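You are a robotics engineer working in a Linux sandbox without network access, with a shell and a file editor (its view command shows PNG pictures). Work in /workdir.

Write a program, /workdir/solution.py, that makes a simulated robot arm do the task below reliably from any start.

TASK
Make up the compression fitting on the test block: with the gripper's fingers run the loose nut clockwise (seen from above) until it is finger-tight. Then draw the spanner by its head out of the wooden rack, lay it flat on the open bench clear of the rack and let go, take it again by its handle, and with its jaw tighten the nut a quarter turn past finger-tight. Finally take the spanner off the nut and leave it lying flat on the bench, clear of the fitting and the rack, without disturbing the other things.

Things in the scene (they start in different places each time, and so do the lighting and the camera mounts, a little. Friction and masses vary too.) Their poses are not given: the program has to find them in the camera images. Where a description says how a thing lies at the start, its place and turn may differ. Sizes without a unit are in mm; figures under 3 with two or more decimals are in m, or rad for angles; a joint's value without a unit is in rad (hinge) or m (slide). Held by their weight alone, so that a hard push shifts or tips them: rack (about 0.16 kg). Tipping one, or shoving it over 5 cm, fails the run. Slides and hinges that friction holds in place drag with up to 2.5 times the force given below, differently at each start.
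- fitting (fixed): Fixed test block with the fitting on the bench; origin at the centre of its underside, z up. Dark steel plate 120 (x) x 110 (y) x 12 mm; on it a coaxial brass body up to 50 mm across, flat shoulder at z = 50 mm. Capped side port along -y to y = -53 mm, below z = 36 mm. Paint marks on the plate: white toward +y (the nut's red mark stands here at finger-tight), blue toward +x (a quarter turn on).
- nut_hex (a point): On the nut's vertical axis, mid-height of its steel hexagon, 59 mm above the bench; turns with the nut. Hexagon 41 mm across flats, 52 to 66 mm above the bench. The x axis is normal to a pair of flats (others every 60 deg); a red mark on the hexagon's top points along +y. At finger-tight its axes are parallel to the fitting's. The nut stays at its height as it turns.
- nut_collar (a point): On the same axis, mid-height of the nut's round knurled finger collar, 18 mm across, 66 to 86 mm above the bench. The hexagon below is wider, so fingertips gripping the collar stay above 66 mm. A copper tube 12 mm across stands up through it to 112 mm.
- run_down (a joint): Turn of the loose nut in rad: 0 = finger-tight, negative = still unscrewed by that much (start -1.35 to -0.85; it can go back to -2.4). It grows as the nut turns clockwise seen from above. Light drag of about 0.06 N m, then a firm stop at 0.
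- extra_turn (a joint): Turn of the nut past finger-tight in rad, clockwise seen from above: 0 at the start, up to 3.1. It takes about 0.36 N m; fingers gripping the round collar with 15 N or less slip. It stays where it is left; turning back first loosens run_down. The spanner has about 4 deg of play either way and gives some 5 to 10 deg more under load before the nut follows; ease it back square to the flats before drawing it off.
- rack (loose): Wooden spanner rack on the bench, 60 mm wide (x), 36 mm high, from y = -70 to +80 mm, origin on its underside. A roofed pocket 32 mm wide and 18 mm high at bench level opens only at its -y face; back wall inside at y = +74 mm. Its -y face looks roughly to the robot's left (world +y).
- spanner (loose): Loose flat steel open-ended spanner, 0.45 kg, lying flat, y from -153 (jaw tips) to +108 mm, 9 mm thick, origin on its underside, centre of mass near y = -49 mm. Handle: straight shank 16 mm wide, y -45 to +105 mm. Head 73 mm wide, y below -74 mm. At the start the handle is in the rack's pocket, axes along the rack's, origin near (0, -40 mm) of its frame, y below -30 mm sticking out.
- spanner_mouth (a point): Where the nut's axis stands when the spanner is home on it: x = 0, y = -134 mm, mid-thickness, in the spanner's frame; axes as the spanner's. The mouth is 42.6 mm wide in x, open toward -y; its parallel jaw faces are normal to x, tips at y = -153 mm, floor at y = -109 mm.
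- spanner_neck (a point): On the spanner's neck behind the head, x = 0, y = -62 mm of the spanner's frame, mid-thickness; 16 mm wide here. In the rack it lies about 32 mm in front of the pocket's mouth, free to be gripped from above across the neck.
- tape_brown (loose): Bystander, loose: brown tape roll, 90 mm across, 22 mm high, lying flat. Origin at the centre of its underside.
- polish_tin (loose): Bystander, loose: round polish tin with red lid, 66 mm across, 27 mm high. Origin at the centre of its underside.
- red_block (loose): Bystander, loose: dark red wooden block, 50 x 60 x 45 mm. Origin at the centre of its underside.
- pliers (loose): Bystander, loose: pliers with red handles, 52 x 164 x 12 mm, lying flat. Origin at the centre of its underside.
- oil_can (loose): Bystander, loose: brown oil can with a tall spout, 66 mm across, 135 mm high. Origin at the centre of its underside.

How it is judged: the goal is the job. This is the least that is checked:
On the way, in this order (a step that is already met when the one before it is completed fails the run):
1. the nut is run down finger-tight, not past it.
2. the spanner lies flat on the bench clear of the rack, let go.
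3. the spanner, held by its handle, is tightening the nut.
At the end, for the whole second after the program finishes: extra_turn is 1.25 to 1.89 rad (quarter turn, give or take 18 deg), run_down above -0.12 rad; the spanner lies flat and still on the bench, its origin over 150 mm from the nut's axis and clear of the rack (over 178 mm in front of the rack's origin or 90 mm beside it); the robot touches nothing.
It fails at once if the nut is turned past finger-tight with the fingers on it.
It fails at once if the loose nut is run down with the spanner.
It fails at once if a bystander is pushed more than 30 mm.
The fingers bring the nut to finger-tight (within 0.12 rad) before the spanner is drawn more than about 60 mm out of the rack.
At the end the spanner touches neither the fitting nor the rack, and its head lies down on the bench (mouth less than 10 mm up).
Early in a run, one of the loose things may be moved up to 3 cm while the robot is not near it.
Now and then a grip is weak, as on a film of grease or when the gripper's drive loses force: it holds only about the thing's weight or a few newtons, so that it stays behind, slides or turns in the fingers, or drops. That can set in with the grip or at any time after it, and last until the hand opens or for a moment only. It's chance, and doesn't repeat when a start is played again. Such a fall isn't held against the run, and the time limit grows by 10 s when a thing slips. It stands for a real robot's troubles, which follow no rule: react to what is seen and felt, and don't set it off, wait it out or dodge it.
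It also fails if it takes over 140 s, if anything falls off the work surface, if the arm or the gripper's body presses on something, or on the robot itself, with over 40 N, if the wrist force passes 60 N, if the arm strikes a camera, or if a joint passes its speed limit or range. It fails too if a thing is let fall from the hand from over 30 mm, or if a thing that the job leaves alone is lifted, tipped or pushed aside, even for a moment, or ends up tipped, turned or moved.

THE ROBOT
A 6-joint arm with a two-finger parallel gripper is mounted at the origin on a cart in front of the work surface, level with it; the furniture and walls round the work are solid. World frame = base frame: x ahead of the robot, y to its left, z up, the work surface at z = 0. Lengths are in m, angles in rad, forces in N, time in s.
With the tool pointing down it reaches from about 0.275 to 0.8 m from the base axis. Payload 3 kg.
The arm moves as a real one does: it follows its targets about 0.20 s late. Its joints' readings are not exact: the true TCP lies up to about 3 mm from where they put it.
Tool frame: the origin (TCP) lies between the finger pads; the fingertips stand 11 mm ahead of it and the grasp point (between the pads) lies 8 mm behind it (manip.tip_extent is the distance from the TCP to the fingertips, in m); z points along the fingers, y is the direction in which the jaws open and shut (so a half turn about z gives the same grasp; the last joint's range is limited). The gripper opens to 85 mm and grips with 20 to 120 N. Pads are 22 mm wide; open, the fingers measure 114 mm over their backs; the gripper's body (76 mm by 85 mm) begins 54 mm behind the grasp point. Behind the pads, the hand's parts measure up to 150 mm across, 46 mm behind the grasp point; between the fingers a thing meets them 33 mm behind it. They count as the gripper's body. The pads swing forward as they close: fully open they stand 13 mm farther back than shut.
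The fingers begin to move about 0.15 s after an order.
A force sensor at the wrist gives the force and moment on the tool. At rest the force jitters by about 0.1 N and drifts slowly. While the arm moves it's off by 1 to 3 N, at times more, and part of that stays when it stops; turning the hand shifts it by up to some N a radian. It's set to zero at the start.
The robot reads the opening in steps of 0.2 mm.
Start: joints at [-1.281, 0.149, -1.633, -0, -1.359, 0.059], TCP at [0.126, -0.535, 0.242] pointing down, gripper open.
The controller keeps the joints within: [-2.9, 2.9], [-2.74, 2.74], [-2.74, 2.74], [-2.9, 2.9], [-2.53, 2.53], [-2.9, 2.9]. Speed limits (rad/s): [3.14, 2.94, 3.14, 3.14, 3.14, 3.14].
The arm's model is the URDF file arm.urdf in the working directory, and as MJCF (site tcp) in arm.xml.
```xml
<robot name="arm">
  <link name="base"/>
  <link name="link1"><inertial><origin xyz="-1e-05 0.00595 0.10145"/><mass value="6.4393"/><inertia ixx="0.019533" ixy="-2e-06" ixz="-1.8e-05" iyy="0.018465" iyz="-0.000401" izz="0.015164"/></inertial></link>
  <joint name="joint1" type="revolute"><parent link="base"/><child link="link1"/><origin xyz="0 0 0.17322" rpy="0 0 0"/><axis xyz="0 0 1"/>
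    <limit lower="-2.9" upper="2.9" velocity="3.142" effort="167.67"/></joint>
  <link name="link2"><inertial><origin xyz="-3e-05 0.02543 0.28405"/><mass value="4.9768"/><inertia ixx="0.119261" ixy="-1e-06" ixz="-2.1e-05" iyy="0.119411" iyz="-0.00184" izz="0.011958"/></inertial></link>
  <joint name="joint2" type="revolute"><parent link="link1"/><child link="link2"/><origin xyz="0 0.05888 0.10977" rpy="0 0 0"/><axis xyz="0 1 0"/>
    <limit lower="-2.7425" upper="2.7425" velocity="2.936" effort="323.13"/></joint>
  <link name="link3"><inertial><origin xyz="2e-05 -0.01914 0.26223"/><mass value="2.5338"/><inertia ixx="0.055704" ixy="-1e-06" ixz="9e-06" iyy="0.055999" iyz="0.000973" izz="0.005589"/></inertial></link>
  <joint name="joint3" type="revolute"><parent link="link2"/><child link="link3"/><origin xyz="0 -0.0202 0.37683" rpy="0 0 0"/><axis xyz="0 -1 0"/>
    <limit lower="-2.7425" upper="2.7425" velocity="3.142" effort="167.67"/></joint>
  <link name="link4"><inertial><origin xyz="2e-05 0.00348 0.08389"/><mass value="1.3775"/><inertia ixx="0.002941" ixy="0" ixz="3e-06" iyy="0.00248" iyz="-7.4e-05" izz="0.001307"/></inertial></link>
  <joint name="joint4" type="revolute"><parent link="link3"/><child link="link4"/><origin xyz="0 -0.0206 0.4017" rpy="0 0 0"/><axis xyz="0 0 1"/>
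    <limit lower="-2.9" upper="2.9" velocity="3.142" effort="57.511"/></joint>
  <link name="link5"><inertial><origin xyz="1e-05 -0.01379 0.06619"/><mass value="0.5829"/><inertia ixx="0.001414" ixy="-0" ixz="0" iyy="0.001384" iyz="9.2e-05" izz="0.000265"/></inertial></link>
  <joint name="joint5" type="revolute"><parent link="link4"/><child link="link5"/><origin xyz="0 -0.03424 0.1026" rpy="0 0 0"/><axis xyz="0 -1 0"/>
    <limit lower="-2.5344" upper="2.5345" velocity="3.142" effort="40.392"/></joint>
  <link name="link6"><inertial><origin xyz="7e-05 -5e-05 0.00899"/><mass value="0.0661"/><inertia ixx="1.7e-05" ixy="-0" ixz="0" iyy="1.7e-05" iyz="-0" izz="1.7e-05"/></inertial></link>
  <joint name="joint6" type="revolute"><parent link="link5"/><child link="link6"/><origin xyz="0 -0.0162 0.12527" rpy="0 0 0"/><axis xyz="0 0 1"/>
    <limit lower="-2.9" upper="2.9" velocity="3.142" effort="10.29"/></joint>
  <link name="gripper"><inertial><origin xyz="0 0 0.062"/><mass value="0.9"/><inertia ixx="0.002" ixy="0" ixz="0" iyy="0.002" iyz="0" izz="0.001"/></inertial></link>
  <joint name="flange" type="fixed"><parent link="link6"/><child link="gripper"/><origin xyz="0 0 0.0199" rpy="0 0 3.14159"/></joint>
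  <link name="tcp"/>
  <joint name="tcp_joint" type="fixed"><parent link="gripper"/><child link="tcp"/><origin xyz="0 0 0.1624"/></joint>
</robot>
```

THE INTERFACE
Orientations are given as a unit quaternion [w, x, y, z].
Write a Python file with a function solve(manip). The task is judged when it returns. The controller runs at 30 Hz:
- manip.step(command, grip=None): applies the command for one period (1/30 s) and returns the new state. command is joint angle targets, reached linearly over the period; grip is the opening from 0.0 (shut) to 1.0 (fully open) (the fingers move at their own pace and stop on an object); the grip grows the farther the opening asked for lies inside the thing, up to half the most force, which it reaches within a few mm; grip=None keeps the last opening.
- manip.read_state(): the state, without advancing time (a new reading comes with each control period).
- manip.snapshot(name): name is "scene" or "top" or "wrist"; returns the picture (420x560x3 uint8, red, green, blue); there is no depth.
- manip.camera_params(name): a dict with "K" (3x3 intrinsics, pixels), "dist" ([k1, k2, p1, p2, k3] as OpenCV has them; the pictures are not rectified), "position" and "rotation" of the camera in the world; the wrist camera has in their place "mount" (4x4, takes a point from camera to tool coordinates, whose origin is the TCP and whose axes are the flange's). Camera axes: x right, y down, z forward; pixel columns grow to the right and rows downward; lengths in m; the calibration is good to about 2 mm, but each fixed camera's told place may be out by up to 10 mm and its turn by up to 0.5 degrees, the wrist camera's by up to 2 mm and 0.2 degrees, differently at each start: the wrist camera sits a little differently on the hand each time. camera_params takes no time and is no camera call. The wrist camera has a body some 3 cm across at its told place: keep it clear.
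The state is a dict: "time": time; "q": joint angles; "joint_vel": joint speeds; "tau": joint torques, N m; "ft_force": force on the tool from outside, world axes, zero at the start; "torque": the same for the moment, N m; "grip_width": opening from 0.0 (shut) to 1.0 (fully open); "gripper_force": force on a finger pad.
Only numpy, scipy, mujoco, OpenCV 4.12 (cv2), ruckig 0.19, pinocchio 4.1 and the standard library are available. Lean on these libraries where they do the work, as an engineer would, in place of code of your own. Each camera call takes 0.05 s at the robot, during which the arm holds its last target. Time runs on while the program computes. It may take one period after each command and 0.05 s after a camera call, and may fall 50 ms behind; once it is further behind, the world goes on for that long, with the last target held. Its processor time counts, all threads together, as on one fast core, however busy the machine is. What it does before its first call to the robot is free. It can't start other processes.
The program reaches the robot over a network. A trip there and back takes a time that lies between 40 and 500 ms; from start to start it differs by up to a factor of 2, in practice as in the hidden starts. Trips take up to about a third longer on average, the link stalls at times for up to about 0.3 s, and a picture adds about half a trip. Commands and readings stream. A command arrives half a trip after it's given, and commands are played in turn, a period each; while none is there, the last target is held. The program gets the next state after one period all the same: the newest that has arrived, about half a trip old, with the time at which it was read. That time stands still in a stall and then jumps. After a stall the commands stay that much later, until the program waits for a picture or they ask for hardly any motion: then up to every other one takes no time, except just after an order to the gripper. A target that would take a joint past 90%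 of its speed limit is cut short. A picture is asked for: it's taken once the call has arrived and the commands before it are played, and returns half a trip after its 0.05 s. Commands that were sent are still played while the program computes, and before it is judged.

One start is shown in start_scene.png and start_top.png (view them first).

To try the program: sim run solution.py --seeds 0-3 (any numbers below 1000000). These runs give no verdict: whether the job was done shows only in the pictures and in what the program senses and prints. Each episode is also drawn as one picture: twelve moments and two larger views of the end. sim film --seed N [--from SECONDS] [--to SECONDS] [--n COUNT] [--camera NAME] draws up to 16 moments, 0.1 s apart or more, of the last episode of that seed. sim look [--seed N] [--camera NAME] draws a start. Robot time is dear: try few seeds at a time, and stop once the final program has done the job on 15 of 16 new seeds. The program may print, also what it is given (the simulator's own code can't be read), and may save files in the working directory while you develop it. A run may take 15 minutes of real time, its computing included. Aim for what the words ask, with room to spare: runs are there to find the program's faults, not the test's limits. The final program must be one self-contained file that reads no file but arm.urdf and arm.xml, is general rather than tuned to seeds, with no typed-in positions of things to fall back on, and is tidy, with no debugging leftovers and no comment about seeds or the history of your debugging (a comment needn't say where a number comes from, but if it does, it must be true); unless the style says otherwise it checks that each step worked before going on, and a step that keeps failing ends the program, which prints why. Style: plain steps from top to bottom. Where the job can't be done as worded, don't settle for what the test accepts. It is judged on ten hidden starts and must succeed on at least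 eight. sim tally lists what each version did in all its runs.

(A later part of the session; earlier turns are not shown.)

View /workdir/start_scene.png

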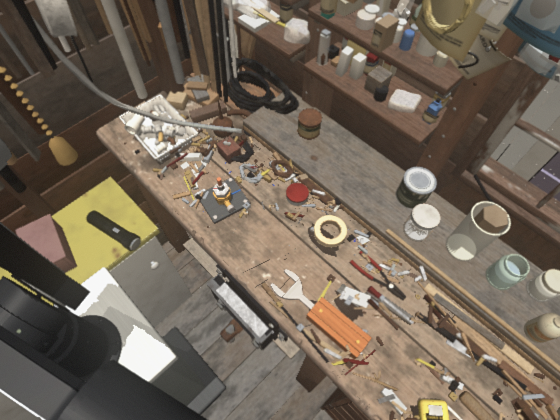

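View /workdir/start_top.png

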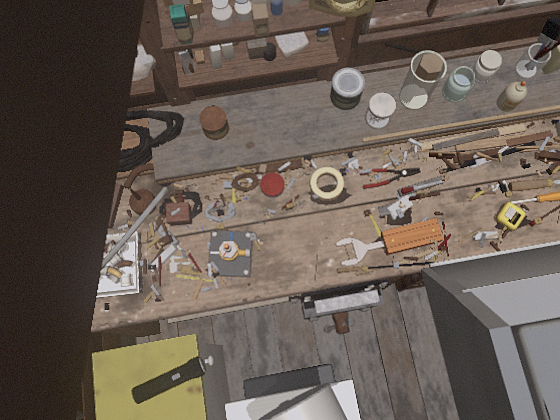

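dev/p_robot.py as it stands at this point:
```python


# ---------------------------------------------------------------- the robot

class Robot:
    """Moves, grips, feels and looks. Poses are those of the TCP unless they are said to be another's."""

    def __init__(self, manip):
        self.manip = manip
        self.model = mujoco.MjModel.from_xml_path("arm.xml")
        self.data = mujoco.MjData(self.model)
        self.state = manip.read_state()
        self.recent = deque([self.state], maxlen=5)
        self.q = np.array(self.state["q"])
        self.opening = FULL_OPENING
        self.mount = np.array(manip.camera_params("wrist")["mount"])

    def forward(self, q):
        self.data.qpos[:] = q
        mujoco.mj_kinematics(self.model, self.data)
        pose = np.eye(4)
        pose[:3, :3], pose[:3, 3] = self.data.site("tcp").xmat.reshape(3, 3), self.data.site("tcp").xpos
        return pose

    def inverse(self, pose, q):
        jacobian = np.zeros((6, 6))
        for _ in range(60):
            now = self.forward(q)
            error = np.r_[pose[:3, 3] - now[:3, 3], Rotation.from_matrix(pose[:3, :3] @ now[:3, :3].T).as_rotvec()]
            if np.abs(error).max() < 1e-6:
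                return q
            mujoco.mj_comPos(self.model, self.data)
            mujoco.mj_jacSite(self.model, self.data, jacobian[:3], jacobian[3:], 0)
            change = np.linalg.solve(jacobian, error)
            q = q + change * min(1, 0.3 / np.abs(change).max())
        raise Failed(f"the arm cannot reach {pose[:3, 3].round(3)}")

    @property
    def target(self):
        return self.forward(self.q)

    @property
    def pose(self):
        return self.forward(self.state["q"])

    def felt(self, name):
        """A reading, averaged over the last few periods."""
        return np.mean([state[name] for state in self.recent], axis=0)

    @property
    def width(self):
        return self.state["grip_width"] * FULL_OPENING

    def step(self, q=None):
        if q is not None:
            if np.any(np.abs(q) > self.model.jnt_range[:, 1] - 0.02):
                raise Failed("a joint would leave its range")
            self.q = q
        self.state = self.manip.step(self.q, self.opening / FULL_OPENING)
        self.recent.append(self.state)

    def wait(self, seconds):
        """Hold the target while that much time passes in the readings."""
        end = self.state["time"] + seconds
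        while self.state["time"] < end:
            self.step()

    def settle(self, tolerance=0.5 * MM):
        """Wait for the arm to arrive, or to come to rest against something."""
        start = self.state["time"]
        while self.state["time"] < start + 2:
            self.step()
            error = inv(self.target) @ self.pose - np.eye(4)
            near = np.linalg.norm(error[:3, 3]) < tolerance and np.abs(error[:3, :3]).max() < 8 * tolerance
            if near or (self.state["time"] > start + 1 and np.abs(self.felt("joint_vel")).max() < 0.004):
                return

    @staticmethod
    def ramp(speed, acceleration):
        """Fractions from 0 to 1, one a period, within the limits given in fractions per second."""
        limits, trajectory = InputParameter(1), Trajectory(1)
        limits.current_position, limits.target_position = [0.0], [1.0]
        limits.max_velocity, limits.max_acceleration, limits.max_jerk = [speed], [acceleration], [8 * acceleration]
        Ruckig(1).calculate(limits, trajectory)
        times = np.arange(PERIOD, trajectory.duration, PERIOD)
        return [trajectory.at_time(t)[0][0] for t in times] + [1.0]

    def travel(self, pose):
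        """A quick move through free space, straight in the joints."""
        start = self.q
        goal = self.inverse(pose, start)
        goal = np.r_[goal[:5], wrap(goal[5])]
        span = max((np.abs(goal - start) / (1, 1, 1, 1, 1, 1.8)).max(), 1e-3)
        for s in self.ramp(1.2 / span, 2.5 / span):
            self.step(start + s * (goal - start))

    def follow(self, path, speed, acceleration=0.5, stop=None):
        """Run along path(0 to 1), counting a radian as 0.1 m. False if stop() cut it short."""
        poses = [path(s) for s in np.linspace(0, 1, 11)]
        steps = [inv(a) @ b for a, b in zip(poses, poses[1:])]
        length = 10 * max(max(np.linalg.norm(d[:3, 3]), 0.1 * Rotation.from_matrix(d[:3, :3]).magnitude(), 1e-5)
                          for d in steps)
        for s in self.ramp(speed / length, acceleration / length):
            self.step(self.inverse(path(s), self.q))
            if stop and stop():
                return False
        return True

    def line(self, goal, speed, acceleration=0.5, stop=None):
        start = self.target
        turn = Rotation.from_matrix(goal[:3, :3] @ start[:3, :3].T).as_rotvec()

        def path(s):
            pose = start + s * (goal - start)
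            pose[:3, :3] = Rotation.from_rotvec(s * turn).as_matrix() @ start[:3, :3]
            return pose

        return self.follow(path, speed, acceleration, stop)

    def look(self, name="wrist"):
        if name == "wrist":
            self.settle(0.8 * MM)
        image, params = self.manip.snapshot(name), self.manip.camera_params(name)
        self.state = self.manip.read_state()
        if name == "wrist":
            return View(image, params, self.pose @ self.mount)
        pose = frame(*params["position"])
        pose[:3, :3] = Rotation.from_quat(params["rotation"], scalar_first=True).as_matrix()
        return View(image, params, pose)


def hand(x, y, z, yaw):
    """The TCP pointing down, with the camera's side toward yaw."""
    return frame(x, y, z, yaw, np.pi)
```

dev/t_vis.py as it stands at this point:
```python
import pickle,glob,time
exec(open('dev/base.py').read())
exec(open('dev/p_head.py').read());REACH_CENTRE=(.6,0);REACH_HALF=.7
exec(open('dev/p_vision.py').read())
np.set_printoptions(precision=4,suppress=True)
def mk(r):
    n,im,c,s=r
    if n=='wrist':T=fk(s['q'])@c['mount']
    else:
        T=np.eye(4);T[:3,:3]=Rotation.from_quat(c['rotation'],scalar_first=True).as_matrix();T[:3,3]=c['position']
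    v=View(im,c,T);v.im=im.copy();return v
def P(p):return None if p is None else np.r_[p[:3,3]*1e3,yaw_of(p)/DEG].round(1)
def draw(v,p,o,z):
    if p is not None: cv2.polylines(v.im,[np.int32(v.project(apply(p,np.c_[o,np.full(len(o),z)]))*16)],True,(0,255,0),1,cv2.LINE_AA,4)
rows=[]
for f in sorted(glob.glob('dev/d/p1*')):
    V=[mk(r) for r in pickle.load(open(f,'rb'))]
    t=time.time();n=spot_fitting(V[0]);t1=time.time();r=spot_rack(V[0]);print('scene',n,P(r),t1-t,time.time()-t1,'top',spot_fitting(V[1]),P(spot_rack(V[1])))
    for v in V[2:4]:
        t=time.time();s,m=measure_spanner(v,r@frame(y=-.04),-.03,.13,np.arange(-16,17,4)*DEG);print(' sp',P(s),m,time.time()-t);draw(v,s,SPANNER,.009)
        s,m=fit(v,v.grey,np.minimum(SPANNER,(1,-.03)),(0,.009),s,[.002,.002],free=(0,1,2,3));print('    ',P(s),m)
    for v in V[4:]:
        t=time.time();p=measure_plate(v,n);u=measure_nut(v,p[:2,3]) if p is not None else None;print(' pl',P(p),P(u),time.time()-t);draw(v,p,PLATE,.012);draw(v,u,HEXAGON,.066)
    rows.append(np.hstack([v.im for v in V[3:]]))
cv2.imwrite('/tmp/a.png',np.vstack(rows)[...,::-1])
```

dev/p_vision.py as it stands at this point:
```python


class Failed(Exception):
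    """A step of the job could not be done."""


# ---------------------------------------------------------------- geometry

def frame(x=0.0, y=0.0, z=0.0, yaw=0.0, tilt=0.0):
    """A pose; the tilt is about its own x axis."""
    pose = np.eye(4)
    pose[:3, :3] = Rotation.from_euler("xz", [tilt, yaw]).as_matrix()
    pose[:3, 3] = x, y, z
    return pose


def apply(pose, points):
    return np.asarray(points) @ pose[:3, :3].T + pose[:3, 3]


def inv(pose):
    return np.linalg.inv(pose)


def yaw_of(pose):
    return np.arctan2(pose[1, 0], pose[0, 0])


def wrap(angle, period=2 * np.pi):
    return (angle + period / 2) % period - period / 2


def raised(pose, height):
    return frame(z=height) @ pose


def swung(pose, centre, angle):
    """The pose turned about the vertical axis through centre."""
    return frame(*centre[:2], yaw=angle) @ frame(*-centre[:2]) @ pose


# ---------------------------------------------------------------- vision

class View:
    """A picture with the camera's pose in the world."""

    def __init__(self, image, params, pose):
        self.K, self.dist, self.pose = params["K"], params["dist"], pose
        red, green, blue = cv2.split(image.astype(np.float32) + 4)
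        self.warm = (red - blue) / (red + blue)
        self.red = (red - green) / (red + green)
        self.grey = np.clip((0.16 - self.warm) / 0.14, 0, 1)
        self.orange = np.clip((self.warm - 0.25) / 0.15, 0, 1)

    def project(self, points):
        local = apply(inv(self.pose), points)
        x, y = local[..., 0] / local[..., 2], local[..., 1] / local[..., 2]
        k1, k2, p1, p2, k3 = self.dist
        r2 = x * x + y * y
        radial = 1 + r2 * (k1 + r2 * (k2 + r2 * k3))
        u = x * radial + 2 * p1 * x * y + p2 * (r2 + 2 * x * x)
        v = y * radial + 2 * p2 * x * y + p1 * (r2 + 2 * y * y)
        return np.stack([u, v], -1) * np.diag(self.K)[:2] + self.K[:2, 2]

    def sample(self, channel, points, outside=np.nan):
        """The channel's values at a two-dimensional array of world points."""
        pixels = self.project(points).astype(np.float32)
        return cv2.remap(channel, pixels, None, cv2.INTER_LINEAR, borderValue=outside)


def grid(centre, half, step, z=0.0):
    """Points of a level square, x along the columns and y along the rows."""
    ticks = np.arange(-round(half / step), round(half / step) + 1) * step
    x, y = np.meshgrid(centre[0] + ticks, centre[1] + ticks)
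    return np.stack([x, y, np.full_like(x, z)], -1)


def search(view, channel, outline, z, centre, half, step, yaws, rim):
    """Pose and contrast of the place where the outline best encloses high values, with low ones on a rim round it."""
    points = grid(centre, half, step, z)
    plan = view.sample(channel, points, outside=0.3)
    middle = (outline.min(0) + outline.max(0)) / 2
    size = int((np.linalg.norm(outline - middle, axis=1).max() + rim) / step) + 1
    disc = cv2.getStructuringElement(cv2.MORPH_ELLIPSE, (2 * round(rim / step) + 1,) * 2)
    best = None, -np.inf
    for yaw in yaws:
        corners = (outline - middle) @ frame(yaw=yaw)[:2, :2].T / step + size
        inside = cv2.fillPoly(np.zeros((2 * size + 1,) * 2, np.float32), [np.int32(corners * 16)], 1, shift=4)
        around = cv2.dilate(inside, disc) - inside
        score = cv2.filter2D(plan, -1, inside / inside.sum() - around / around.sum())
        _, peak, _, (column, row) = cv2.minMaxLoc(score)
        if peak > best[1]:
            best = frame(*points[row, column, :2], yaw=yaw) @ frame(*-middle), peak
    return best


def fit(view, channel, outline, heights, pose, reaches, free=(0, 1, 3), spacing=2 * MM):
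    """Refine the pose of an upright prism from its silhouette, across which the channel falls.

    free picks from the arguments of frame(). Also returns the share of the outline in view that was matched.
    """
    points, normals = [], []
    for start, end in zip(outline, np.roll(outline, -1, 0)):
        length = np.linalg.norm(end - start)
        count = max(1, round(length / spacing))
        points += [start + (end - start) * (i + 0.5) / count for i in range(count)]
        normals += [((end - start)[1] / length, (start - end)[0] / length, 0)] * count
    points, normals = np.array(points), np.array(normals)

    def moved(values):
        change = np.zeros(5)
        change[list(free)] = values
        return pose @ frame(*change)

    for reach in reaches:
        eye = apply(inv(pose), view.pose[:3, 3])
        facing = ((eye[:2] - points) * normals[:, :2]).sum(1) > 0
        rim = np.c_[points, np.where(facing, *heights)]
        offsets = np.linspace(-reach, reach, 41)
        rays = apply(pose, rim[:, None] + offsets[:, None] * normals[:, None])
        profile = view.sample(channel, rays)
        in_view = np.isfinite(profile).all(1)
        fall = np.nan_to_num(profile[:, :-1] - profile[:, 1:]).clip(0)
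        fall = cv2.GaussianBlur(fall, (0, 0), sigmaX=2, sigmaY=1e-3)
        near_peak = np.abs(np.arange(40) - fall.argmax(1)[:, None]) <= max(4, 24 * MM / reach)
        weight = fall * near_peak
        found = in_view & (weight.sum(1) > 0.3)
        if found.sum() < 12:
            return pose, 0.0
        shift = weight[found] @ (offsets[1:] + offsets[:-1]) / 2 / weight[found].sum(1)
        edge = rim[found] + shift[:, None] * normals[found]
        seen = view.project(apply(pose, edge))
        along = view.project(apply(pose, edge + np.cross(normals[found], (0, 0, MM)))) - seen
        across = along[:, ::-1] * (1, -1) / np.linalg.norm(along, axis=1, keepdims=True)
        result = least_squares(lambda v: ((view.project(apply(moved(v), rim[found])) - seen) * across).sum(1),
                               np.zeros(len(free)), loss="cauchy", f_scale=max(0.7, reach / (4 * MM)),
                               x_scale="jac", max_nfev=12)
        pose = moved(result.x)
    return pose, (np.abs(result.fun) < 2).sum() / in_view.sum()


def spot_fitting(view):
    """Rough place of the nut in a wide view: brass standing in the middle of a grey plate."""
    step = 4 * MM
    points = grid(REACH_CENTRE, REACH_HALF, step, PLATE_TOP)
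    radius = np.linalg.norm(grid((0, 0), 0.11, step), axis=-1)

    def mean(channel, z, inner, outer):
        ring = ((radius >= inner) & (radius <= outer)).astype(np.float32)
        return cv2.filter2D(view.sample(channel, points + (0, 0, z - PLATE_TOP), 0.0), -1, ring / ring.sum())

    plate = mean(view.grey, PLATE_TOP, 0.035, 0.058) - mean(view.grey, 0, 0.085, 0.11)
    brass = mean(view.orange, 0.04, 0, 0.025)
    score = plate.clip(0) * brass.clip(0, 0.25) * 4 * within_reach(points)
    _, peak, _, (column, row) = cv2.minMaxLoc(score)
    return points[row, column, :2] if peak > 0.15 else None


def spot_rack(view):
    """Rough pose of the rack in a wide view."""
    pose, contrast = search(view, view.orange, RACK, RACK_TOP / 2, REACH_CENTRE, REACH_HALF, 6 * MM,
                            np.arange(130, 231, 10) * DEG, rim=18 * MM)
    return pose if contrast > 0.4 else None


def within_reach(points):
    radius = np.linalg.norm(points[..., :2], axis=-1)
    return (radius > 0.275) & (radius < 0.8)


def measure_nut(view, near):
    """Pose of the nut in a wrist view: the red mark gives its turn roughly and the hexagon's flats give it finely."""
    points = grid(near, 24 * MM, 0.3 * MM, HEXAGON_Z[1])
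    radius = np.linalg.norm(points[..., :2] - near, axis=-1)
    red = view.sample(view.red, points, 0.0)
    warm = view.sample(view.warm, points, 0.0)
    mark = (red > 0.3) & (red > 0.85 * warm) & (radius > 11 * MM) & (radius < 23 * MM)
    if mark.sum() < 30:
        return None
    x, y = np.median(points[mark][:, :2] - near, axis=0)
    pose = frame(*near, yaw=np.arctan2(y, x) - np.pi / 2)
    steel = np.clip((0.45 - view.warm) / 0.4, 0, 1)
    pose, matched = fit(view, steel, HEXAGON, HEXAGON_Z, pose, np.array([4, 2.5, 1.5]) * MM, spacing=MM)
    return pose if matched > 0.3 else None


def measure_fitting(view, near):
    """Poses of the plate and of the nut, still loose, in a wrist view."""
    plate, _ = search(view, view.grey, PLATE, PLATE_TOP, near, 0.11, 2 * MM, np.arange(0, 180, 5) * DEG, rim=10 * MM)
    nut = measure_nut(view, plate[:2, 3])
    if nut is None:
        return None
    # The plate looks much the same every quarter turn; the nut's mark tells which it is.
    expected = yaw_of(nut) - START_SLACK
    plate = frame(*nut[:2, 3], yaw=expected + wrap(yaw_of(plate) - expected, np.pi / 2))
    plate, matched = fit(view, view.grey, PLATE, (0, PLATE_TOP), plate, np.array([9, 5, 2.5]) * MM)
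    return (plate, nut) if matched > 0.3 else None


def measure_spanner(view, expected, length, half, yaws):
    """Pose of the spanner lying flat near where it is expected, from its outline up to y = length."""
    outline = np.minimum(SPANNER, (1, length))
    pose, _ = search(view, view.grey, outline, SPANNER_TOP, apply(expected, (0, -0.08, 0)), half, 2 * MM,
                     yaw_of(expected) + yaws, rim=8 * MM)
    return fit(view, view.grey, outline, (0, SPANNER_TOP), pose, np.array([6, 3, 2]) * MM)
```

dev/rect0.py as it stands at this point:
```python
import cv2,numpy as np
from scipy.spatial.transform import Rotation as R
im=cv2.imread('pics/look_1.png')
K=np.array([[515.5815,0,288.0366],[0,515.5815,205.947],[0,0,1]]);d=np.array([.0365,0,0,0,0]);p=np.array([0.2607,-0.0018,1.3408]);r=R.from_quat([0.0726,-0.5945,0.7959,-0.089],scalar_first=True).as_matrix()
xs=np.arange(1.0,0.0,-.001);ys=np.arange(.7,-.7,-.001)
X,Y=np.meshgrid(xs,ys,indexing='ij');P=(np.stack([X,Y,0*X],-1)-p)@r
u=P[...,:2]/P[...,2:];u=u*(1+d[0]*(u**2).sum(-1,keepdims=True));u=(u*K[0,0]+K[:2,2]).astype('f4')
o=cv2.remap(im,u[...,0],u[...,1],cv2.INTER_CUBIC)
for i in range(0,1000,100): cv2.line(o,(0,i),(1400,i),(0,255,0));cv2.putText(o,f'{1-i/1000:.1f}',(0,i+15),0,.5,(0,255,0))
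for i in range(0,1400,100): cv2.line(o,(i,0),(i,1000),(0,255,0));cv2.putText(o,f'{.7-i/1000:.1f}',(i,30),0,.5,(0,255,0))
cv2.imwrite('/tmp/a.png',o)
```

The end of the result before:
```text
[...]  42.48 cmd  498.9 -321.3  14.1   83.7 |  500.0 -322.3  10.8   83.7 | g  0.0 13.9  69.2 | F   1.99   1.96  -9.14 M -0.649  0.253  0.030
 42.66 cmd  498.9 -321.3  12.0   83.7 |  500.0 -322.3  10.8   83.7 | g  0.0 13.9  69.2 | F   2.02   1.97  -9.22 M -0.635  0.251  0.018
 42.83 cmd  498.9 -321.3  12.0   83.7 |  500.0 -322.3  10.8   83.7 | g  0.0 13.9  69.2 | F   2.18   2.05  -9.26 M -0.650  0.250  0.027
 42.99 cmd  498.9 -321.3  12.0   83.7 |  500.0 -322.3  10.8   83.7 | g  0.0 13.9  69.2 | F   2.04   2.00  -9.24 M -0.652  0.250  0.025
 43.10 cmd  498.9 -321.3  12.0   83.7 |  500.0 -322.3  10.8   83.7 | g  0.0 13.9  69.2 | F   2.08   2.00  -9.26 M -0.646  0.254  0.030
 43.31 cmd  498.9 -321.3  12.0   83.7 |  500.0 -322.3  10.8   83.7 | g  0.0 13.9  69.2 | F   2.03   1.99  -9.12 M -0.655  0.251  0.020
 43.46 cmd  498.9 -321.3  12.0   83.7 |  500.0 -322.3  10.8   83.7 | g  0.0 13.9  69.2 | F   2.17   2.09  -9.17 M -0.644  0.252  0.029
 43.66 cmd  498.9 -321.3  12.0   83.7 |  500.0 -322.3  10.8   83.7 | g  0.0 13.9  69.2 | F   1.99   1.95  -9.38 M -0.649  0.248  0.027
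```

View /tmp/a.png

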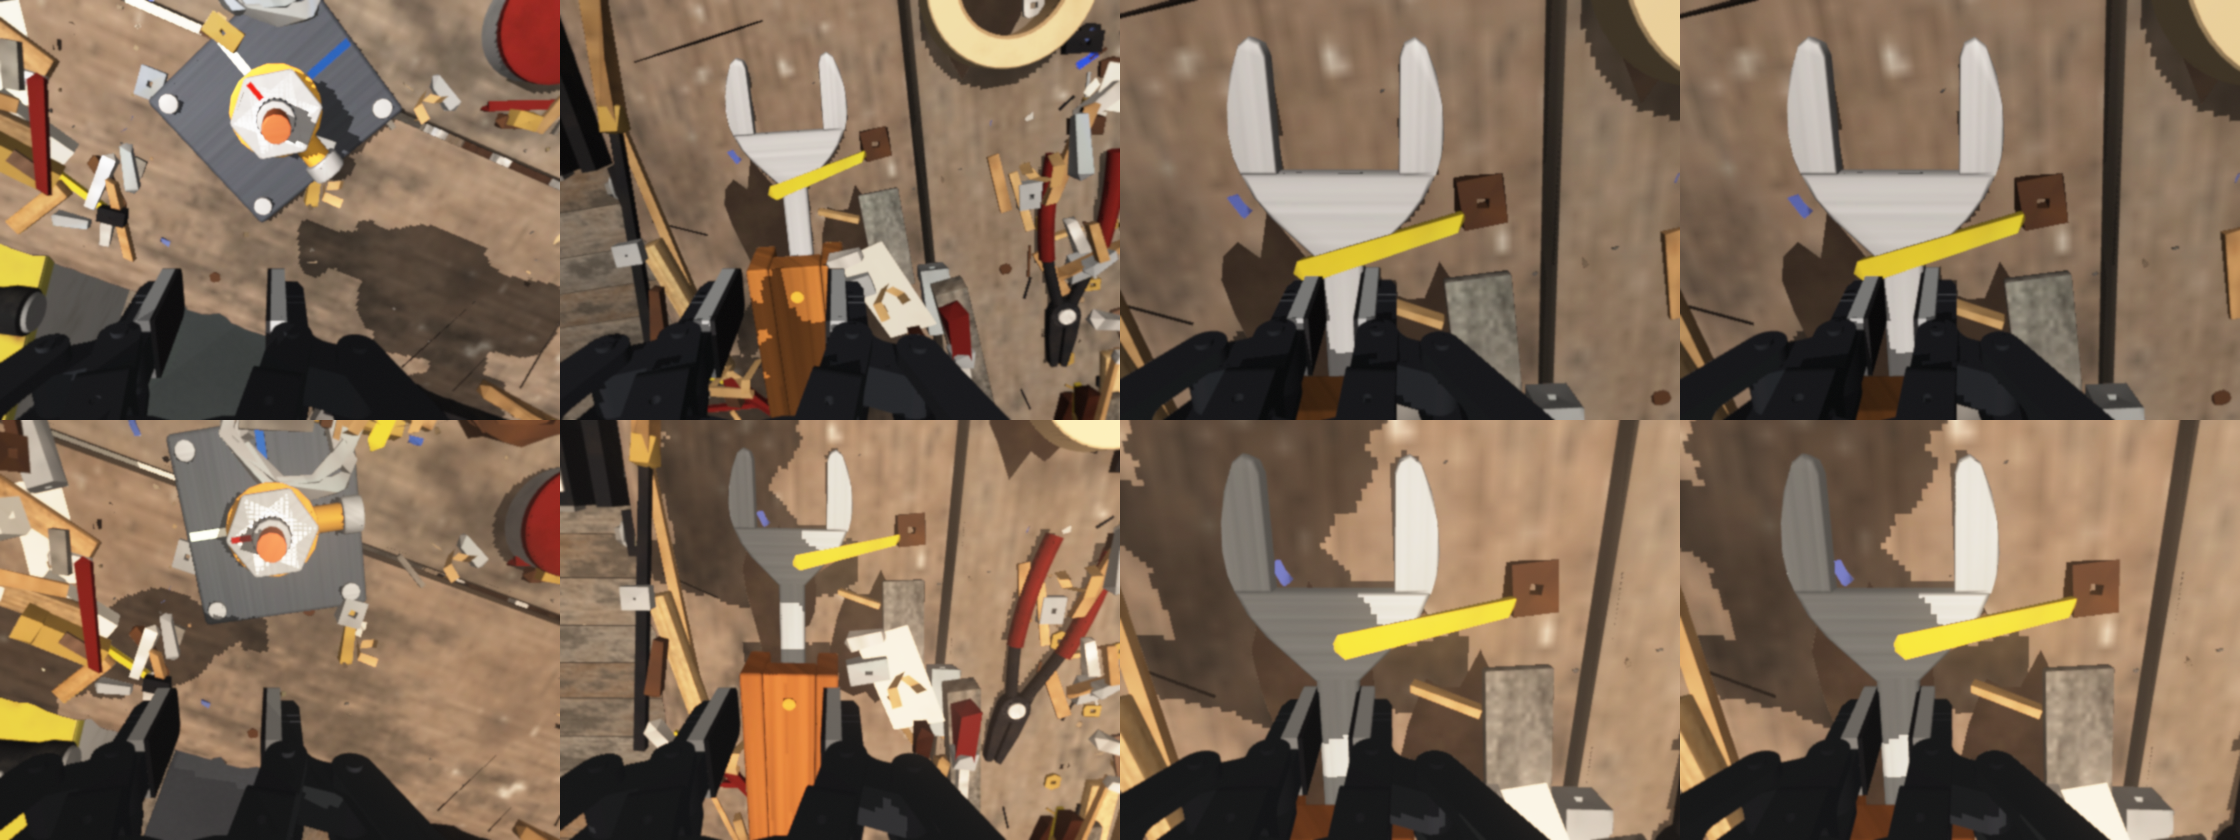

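```bash
cd /workdir; python - <<'E'
s=open('dev/p_robot.py').read()
s=s.replace('''        self.opening = FULL_OPENING
''','''        self.opening = FULL_OPENING
        self.height_error = 0.0
''').replace('''self.data.site("tcp").xpos
        return pose''','''self.data.site("tcp").xpos
        pose[2, 3] -= self.height_error
        return pose''')
s=s.replace('''    def look(self''','''    def grip(self, opening):
        """Order an opening and wait until the fingers have stopped."""
        self.opening = opening
        end = self.state["time"] + 1.5
        while self.state["time"] < end:
            self.step()
            widths = [state["grip_width"] * FULL_OPENING for state in self.recent]
            arrived = abs(self.width - opening) < MM or (opening < self.width and self.felt("gripper_force") > 40)
            if arrived and np.ptp(widths) < 0.5 * MM:
                return

    def look(self''')
open('dev/p_robot.py','w').write(s)
s=open('dev/p_vision.py').read()
s=s.replace('''        self.grey =''','''        self.bright = (red + green + blue) / (3 * 255)
        self.grey =''')
s=s.replace('''def within_reach''','''def spot_bystanders(view):
    """Centres and radii of the two things that stand along the open bench: the pale tape roll and the red tin."""
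    step = 4 * MM
    radius = np.linalg.norm(grid((0, 0), 0.07, step), axis=-1)
    discs = []
    for channel, top, inner, outer in ((view.bright * (1 - view.grey), 0.022, 0.032, 0.045),
                                       (view.red, 0.027, 0.0, 0.033)):
        points = grid(REACH_CENTRE, REACH_HALF, step, top)
        ring = (radius >= inner) & (radius <= outer)
        rest = ~ring & (radius < outer + 0.015)
        score = cv2.filter2D(view.sample(channel, points, 0.0), -1, ring / ring.sum() - rest / rest.sum())
        _, peak, _, (column, row) = cv2.minMaxLoc(score * within_reach(points))
        D('bystander', points[row, column, :2], peak)
        if peak > 0.15:
            discs.append((points[row, column, :2], outer))
    return discs


def within_reach''')
open('dev/p_vision.py','w').write(s)
E
cat >> dev/p_head.py <<'E'
TIP = 11 * MM                           # from the TCP to the shut fingertips

# The job. Places on the spanner are values of its y.
MOUTH, NECK, HANDLE_GRIP, HANDLE_END = -134 * MM, -60 * MM, -20 * MM, 108 * MM
RACK_FACE = -70 * MM
COLLAR_GRIP_Z = 71 * MM + TIP
COLLAR_OPENING = 17 * MM                # squeezes with about 13 N, so the fingers slip at the stop
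STRADDLE = 34 * MM                      # opening for reaching round the collar or the shank
LOOK_Z = 135 * MM                       # the fingertips clear the copper tube
WORK_Z = 55 * MM                        # the spanner's underside when it is on the hexagon
STAND_OFF = 48 * MM                     # from the mouth to the nut's axis with the jaw clear of the hexagon
PLAY, GIVE = 4 * DEG, 6 * DEG
E
cat > dev/p_task.py <<'E'


# ---------------------------------------------------------------- the nut

def look_down_on(robot, place, yaw):
    """A picture with the wrist camera nearly straight above the place."""
    robot.travel(hand(*place, LOOK_Z, yaw) @ frame(-62 * MM, -robot.mount[1, 3]))
    return robot.look()


def locate_fitting(robot):
    """The fitting's pose and the nut's yaw. Two opposite views also show how far off the wrist camera's mount is."""
    for camera in ("scene", "top", "scene"):
        near = spot_fitting(robot.look(camera))
        if near is not None:
            break
    else:
        raise Failed("the fitting is not to be seen")
    plates, nuts = [], []
    for yaw in (-np.pi / 2, np.pi / 2):
        for shift in (0, 0.3, -0.3):
            found = measure_fitting(look_down_on(robot, near, yaw + shift), near)
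            if found:
                break
        else:
            raise Failed("the wrist camera cannot make out the fitting")
        plates.append(found[0])
        nuts.append(found[1])
        near = found[1][:2, 3]
        D('fitting', P(found[0]), P(found[1]))
    axis = np.mean(nuts, 0)[:2, 3]
    if np.linalg.norm(axis - near) > 5 * MM or abs(wrap(yaw_of(plates[0]) - yaw_of(plates[1]))) > 3 * DEG:
        raise Failed("the two views of the fitting disagree")
    robot.mount = frame(*robot.target[:2, :2].T @ (axis - near)) @ robot.mount
    fitting = frame(*axis, yaw=yaw_of(np.mean(plates, 0)))
    return fitting, wrap(yaw_of(fitting) - yaw_of(np.mean(nuts, 0)))


def read_turn(robot, fitting):
    """How far the nut stands clockwise of finger-tight."""
    for shift in (0, 0.5, -0.5):
        nut = measure_nut(look_down_on(robot, fitting[:2, 3], yaw_of(robot.target) + shift), fitting[:2, 3])
        if nut is not None:
            D('nut', P(nut), (yaw_of(fitting) - yaw_of(nut)) / DEG)
            return wrap(yaw_of(fitting) - yaw_of(nut))
    raise Failed("the nut's mark is not to be seen")


def run_down(robot, fitting, turn):
    """Turn the collar with a grip light enough to slip at the stop. Returns the nut's turn."""
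    axis = fitting[:2, 3]
    for _ in range(4):
        robot.opening = STRADDLE
        robot.travel(hand(*axis, LOOK_Z, np.pi / 2))
        robot.settle(2 * MM)
        robot.line(hand(*axis, COLLAR_GRIP_Z, np.pi / 2), 0.12)
        robot.grip(COLLAR_OPENING + 3 * MM)
        robot.settle()
        robot.grip(COLLAR_OPENING)
        for _ in range(3):
            robot.wait(0.3)
            squeeze = robot.felt("gripper_force")
            D('squeeze', squeeze, robot.width, robot.felt('torque'))
            if 8 < squeeze < 15:
                break
            robot.opening += 0.3 * MM if squeeze > 8 else -0.3 * MM
            robot.wait(0.6)
        if robot.felt("gripper_force") < 15:
            start = robot.target
            robot.follow(lambda s: swung(start, axis, s * (turn - 0.08)), 0.06)
            robot.settle()
            D('stop', robot.felt('torque'), robot.felt('gripper_force'))
        robot.grip(STRADDLE)
        robot.line(raised(robot.target, LOOK_Z - COLLAR_GRIP_Z), 0.2, 1.0)
        turn = read_turn(robot, fitting)
        if turn > -0.05:
            return turn
    raise Failed("the nut will not run down to finger-tight")


# ---------------------------------------------------------------- the spanner

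def grasp_at(y):
    """The TCP in the spanner's frame, fingertips just off the bench and the camera toward the head."""
    return hand(0, y, TIP + 1.5 * MM, -np.pi / 2)


def locate_rack(robot):
    """The rack's rough pose, and the bystanders near the open bench."""
    for camera in ("scene", "top", "scene"):
        view = robot.look(camera)
        rack = spot_rack(view)
        if rack is not None:
            return rack, spot_bystanders(view)
    raise Failed("the rack is not to be seen")


def locate_spanner(robot, expected):
    """The spanner's pose and the picture that it was measured in."""
    for height in (0.11, 0.22):
        robot.travel(frame(*expected[:2, 3], height, yaw_of(expected)) @ grasp_at(-45 * MM))
        view = robot.look()
        spanner, matched = measure_spanner(view, expected, -0.03, height + 0.02, np.arange(-24, 25, 4) * DEG)
        D('spanner', P(spanner), matched)
        if matched > 0.6:
            return spanner, view
    raise Failed("the spanner is not to be seen")


def measure_rack(view, spanner):
    """The pose of the rack in which the spanner lies."""
    rack, _ = search(view, view.orange, RACK, RACK_TOP, apply(spanner, (0, 0.04, 0)), 0.12, 2 * MM,
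                     yaw_of(spanner) + np.arange(-6, 7, 3) * DEG, rim=8 * MM)
    rack, matched = fit(view, view.orange, RACK, (0, RACK_TOP), rack, np.array([10, 5, 3]) * MM)
    D('rack', P(rack), matched, P(inv(rack) @ spanner))
    if matched < 0.3:
        raise Failed("the wrist camera cannot make out the rack")
    return rack


def feel_bench(robot, spanner):
    """Touch the bench either side of the neck to learn the error in the arm's height."""
    grasp = spanner @ grasp_at(NECK)     # with the fingers at STRADDLE this is 3 mm above the bench
    robot.line(raised(grasp, 1.5 * MM), 0.2, 0.8)
    robot.settle()
    free = robot.felt("ft_force")[2]

    def touching():
        return robot.state["ft_force"][2] - free > 3

    if robot.line(raised(grasp, -7.5 * MM), 4 * MM, stop=touching):
        robot.wait(0.8)
        if not touching():
            raise Failed("the fingers do not find the bench")
    robot.height_error += robot.pose[2, 3] - (TIP - 1.4 * MM)
    D('height error', robot.height_error)
    robot.line(raised(grasp, 15 * MM), 0.2, 1.5)
    robot.wait(0.2)


def plan_draw(rack, fitting, bystanders):
    """The spanner's pose as a function of its distance out of the pocket's mouth, veering as little as clears all."""
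    def pose(out, veer):
        # out is the handle's end ahead of the rack's face. The veer stays within what the pocket's walls allow.
        inside = max(-out, 0)
        angle = np.clip(veer, *np.arctan2((-8 * MM, 8 * MM), inside)) * np.clip(1 + out / 0.12, 0, 1) ** 0.5
        return rack @ frame(0, RACK_FACE + inside / 2, yaw=angle) @ frame(0, -inside / 2 - max(out, 0) - HANDLE_END)

    rim = np.c_[np.vstack([SPANNER, (SPANNER + np.roll(SPANNER, 1, 0)) / 2]), np.zeros(2 * len(SPANNER))]

    def clearance(veer):
        points = np.vstack([apply(pose(out, veer), rim) for out in np.linspace(-0.08, DRAWN_OUT, 22)])
        to_plate = np.linalg.norm((np.abs(apply(inv(fitting), points)[:, :2]) - PLATE[1]).clip(0), axis=1).min()
        to_others = [np.linalg.norm(points[:, :2] - centre, axis=1).min() - radius - 0.012
                     for centre, radius in bystanders]
        return min([to_plate] + to_others)

    # A positive veer takes the head toward the robot, away from the things at the back of the bench.
    veer = max(np.arange(-6, 27, 2) * DEG, key=lambda v: min(clearance(v), 15 * MM) - 5 * MM * abs(v))
    D('veer', veer / DEG, clearance(veer))
    if clearance(veer) <= 0:
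        raise Failed("there is no room to draw the spanner")
    return lambda out: pose(out, veer)


DRAWN_OUT = 22 * MM


def drawn(rack, spanner):
    """How far the handle's end lies ahead of the rack's face."""
    return RACK_FACE - apply(inv(rack) @ spanner, (0, HANDLE_END, 0))[1]


def holding(robot):
    return 11 * MM < robot.width < 19 * MM


def take(robot, spanner, y):
    """Grip the spanner across its shank at y. True if it is between the fingers."""
    robot.opening = STRADDLE
    grasp = spanner @ grasp_at(y)
    if robot.target[2, 3] > grasp[2, 3] + 50 * MM:
        robot.line(raised(grasp, 45 * MM), 0.25, 1.0)
    robot.line(grasp, 0.12, 0.6)
    robot.settle()
    robot.grip(0)
    D('take', robot.width, robot.felt('gripper_force'), robot.felt('ft_force'))
    return holding(robot)


def let_go(robot):
    robot.settle(MM)
    robot.grip(STRADDLE)
    robot.line(raised(robot.target, 60 * MM), 0.25, 1.0)


def draw_spanner(robot, fitting):
    """Draw the spanner by its neck and lay it on the open bench. Returns where it lies."""
    rack, bystanders = locate_rack(robot)
    spanner, view = locate_spanner(robot, rack @ frame(y=-40 * MM))
    rack = measure_rack(view, spanner)
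    path = plan_draw(rack, fitting, bystanders)
    feel_bench(robot, spanner)
    for _ in range(4):
        if take(robot, spanner, NECK):
            out = drawn(rack, spanner)
            offset = inv(path(out)) @ spanner
            robot.line(raised(robot.target, 3 * MM), 0.05)

            def lifted(s):
                fade = frame(*offset[:2, 3] * (1 - s), yaw=yaw_of(offset) * (1 - s))
                return raised(path(out + s * (DRAWN_OUT - out)) @ fade @ grasp_at(NECK), 3 * MM)

            robot.follow(lifted, 0.08, stop=lambda: not holding(robot))
            robot.line(raised(robot.target, -3 * MM), 0.05)
            spanner = robot.target @ inv(grasp_at(NECK))
        let_go(robot)
        spanner, _ = locate_spanner(robot, spanner)
        D('drawn', drawn(rack, spanner))
        if drawn(rack, spanner) > DRAWN_OUT / 2:
            return spanner, rack
    raise Failed("the spanner will not come out of the rack")


def see_in_hand(robot, held):
    """The spanner's pose in the TCP's frame, refined from the wrist camera."""
    view = robot.look()
    outline = np.minimum(SPANNER, (1, -45 * MM))
    pose, matched = fit(view, view.grey, outline, (0, SPANNER_TOP), robot.pose @ held,
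                        np.array([6, 3, 1.5]) * MM, free=(0, 1, 2, 3), spacing=MM)
    D('in hand', P(inv(held) @ inv(robot.pose) @ pose), matched, robot.felt('ft_force'), robot.felt('torque'))
    return inv(robot.pose) @ pose, matched


def about(axis, radius, bearing, z, skew=0.0):
    """The spanner with its mouth at that radius and bearing from the nut's axis, handle outward but for the skew."""
    return frame(*axis, z, bearing - np.pi / 2) @ frame(0, radius, yaw=skew) @ frame(0, -MOUTH)


def polar(axis, spanner):
    """The arguments of about() for a pose of the spanner."""
    x, y = apply(spanner, (0, MOUTH, 0))[:2] - axis
    bearing = wrap(np.arctan2(y, x) + np.pi / 2 + 1) - np.pi / 2 - 1
    return np.array([np.hypot(x, y), bearing, spanner[2, 3], wrap(yaw_of(spanner) + np.pi / 2 - bearing)])


def tighten(robot, fitting, turn, rest):
    axis = fitting[:2, 3]
    if not take(robot, rest, HANDLE_GRIP):
        raise Failed("no grip")
    held = inv(grasp_at(HANDLE_GRIP))
    ref, _ = see_in_hand(robot, held)

    def carry(start, end, speed, stop=None):
        start, end = np.array(start), np.array(end)
        return robot.follow(lambda s: about(axis, *(start + s * (end - start))) @ inv(held), speed, stop=stop)

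    bearing = -95 * DEG + wrap(yaw_of(fitting) - turn + np.pi / 2 + 95 * DEG, 60 * DEG)
    robot.line(raised(robot.target, WORK_Z), 0.12)
    carry(polar(axis, robot.target @ held), (STAND_OFF, bearing, WORK_Z, 0), 0.12)
    now, _ = see_in_hand(robot, held)
    d = inv(held) @ now
    held = held @ frame(d[0, 3], d[1, 3], d[2, 3] - (inv(held) @ ref)[2, 3], yaw_of(d))
    robot.line(about(axis, STAND_OFF, bearing, WORK_Z) @ inv(held), 0.05)
    carry((STAND_OFF, bearing, WORK_Z, 0), (0.5 * MM, bearing, WORK_Z, 0), 0.025)
    see_in_hand(robot, held)
    end = bearing - (np.pi / 2 - turn)
    carry((0.5 * MM, bearing, WORK_Z, 0), (0.5 * MM, end - PLAY - GIVE, WORK_Z, 0), 0.05)
    see_in_hand(robot, held)
    carry((0.5 * MM, end - PLAY - GIVE, WORK_Z, 0), (0.5 * MM, end, WORK_Z, 0), 0.015)
    see_in_hand(robot, held)
    carry((0.5 * MM, end, WORK_Z, 0), (STAND_OFF, end, WORK_Z, 0), 0.04)
    carry((STAND_OFF, end, WORK_Z, 0), (STAND_OFF, bearing, WORK_Z, 0), 0.15)
    carry((STAND_OFF, bearing, WORK_Z, 0), polar(axis, raised(rest, WORK_Z)), 0.12)
    see_in_hand(robot, held)
    robot.line(rest @ inv(held), 0.08, 0.3)
    let_go(robot)


def solve(manip):
    robot = Robot(manip)
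    try:
        fitting, turn = locate_fitting(robot)
        turn = run_down(robot, fitting, turn)
        rest, rack = draw_spanner(robot, fitting)
        tighten(robot, fitting, turn, rest)
        locate_spanner(robot, rest)
        read_turn(robot, fitting)
    except Failed as error:
        print("Stopped:", error)
E
cat > dev/mk.sh <<'E'
cd /workdir; cat dev/p_head.py dev/p_vision.py dev/p_robot.py dev/p_task.py dev/p_log.py > dev/exp.py
E
cat > dev/pics.py <<'E'
import pickle,cv2,numpy as np,sys
ims=[]
for f in sys.argv[1:]:
    for p in pickle.load(open(f,'rb'))[1]:
        im=p[1].copy();cv2.putText(im,f"{p[3]['time']:.1f}",(5,30),0,1,(0,255,0),2);ims.append(im)
while len(ims)%5:ims.append(ims[0]*0)
cv2.imwrite('/tmp/a.png',cv2.resize(np.vstack([np.hstack(ims[i:i+5]) for i in range(0,len(ims),5)]),None,fx=.7,fy=.7,interpolation=cv2.INTER_AREA)[...,::-1])
E
sh dev/mk.sh; sim run dev/exp.py --seeds 0-1
```

```text
seed 0: ran (21.97 s, 0.37 s of it while the program computed)
  peaks (forces smoothed over 0.04 s; joint_speed as a share of its limit): {'wrist_N': 3.03, 'joint_speed': 0.68}
  printed:
    [3.7] fitting [532.4 -12.6   0.  -38.7   0. ] [533.2 -12.7   0.   14.8   0. ]
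    [7.4] fitting [532.1 -14.7   0.  -38.    0. ] [533.6 -15.    0.   14.9   0. ]
    [11.2] squeeze 13.107876420021057 0.017294613583138177 [-0.2    0.32   0.062]
    [13.8] stop [-0.115  0.217  0.307] 13.070183247327805
    [17.2] nut [533.3 -13.8   0.  -37.7   0. ] -0.6321972179420038
    [17.8] bystander [0.244 0.168] 0.13912957906723022
    [17.8] bystander [ 0.672 -0.056] 0.24766744673252106
    [20.4] spanner [ 472.7 -349.4    0.  -178.7    0. ] 0.957345971563981
    [20.5] rack [   859.  -16696.3      0.    -175.4      0. ] 0.0 [  -937.3 -16324.6      0.      -3.3      0. ]
    Stopped: the wrist camera cannot make out the rack
    dev/d/r_19835269.pkl
seed 1: ran (23.22 s, 0.36 s of it while the program computed)
  peaks (forces smoothed over 0.04 s; joint_speed as a share of its limit): {'wrist_N': 6.56, 'joint_speed': 0.67}
  printed:
    [3.9] fitting [583.3  92.3   0.   27.5   0. ] [581.2  93.3   0.   95.5   0. ]
    [7.6] fitting [579.7  91.2   0.   27.5   0. ] [577.7  91.4   0.   95.7   0. ]
    [11.4] squeeze 13.092670351266861 0.017294613583138177 [0.006 0.024 0.05 ]
    [14.7] stop [-0.472 -0.882  0.309] 13.03311413526535
    [18.1] nut [579.3  92.1   0.   27.6   0. ] -0.07333071684786789
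    [18.7] bystander [ 0.66 -0.2 ] 0.2459665983915329
    [18.7] bystander [ 0.644 -0.08 ] 0.2999785244464874
    [21.7] spanner [ 481.3 -397.7    0.   178.9    0. ] 0.909952606635071
    [21.8] rack [ -2542.5 -24641.4      0.     175.2      0. ] 0.0 [  -996.9 -24411.3      0.       3.6      0. ]
    Stopped: the wrist camera cannot make out the rack
    dev/d/r_19836915.pkl
seed 0 drawn, picture: /workdir/pics/film_9_0.png
seed 1 drawn, picture: /workdir/pics/film_9_1.png
2 run
```

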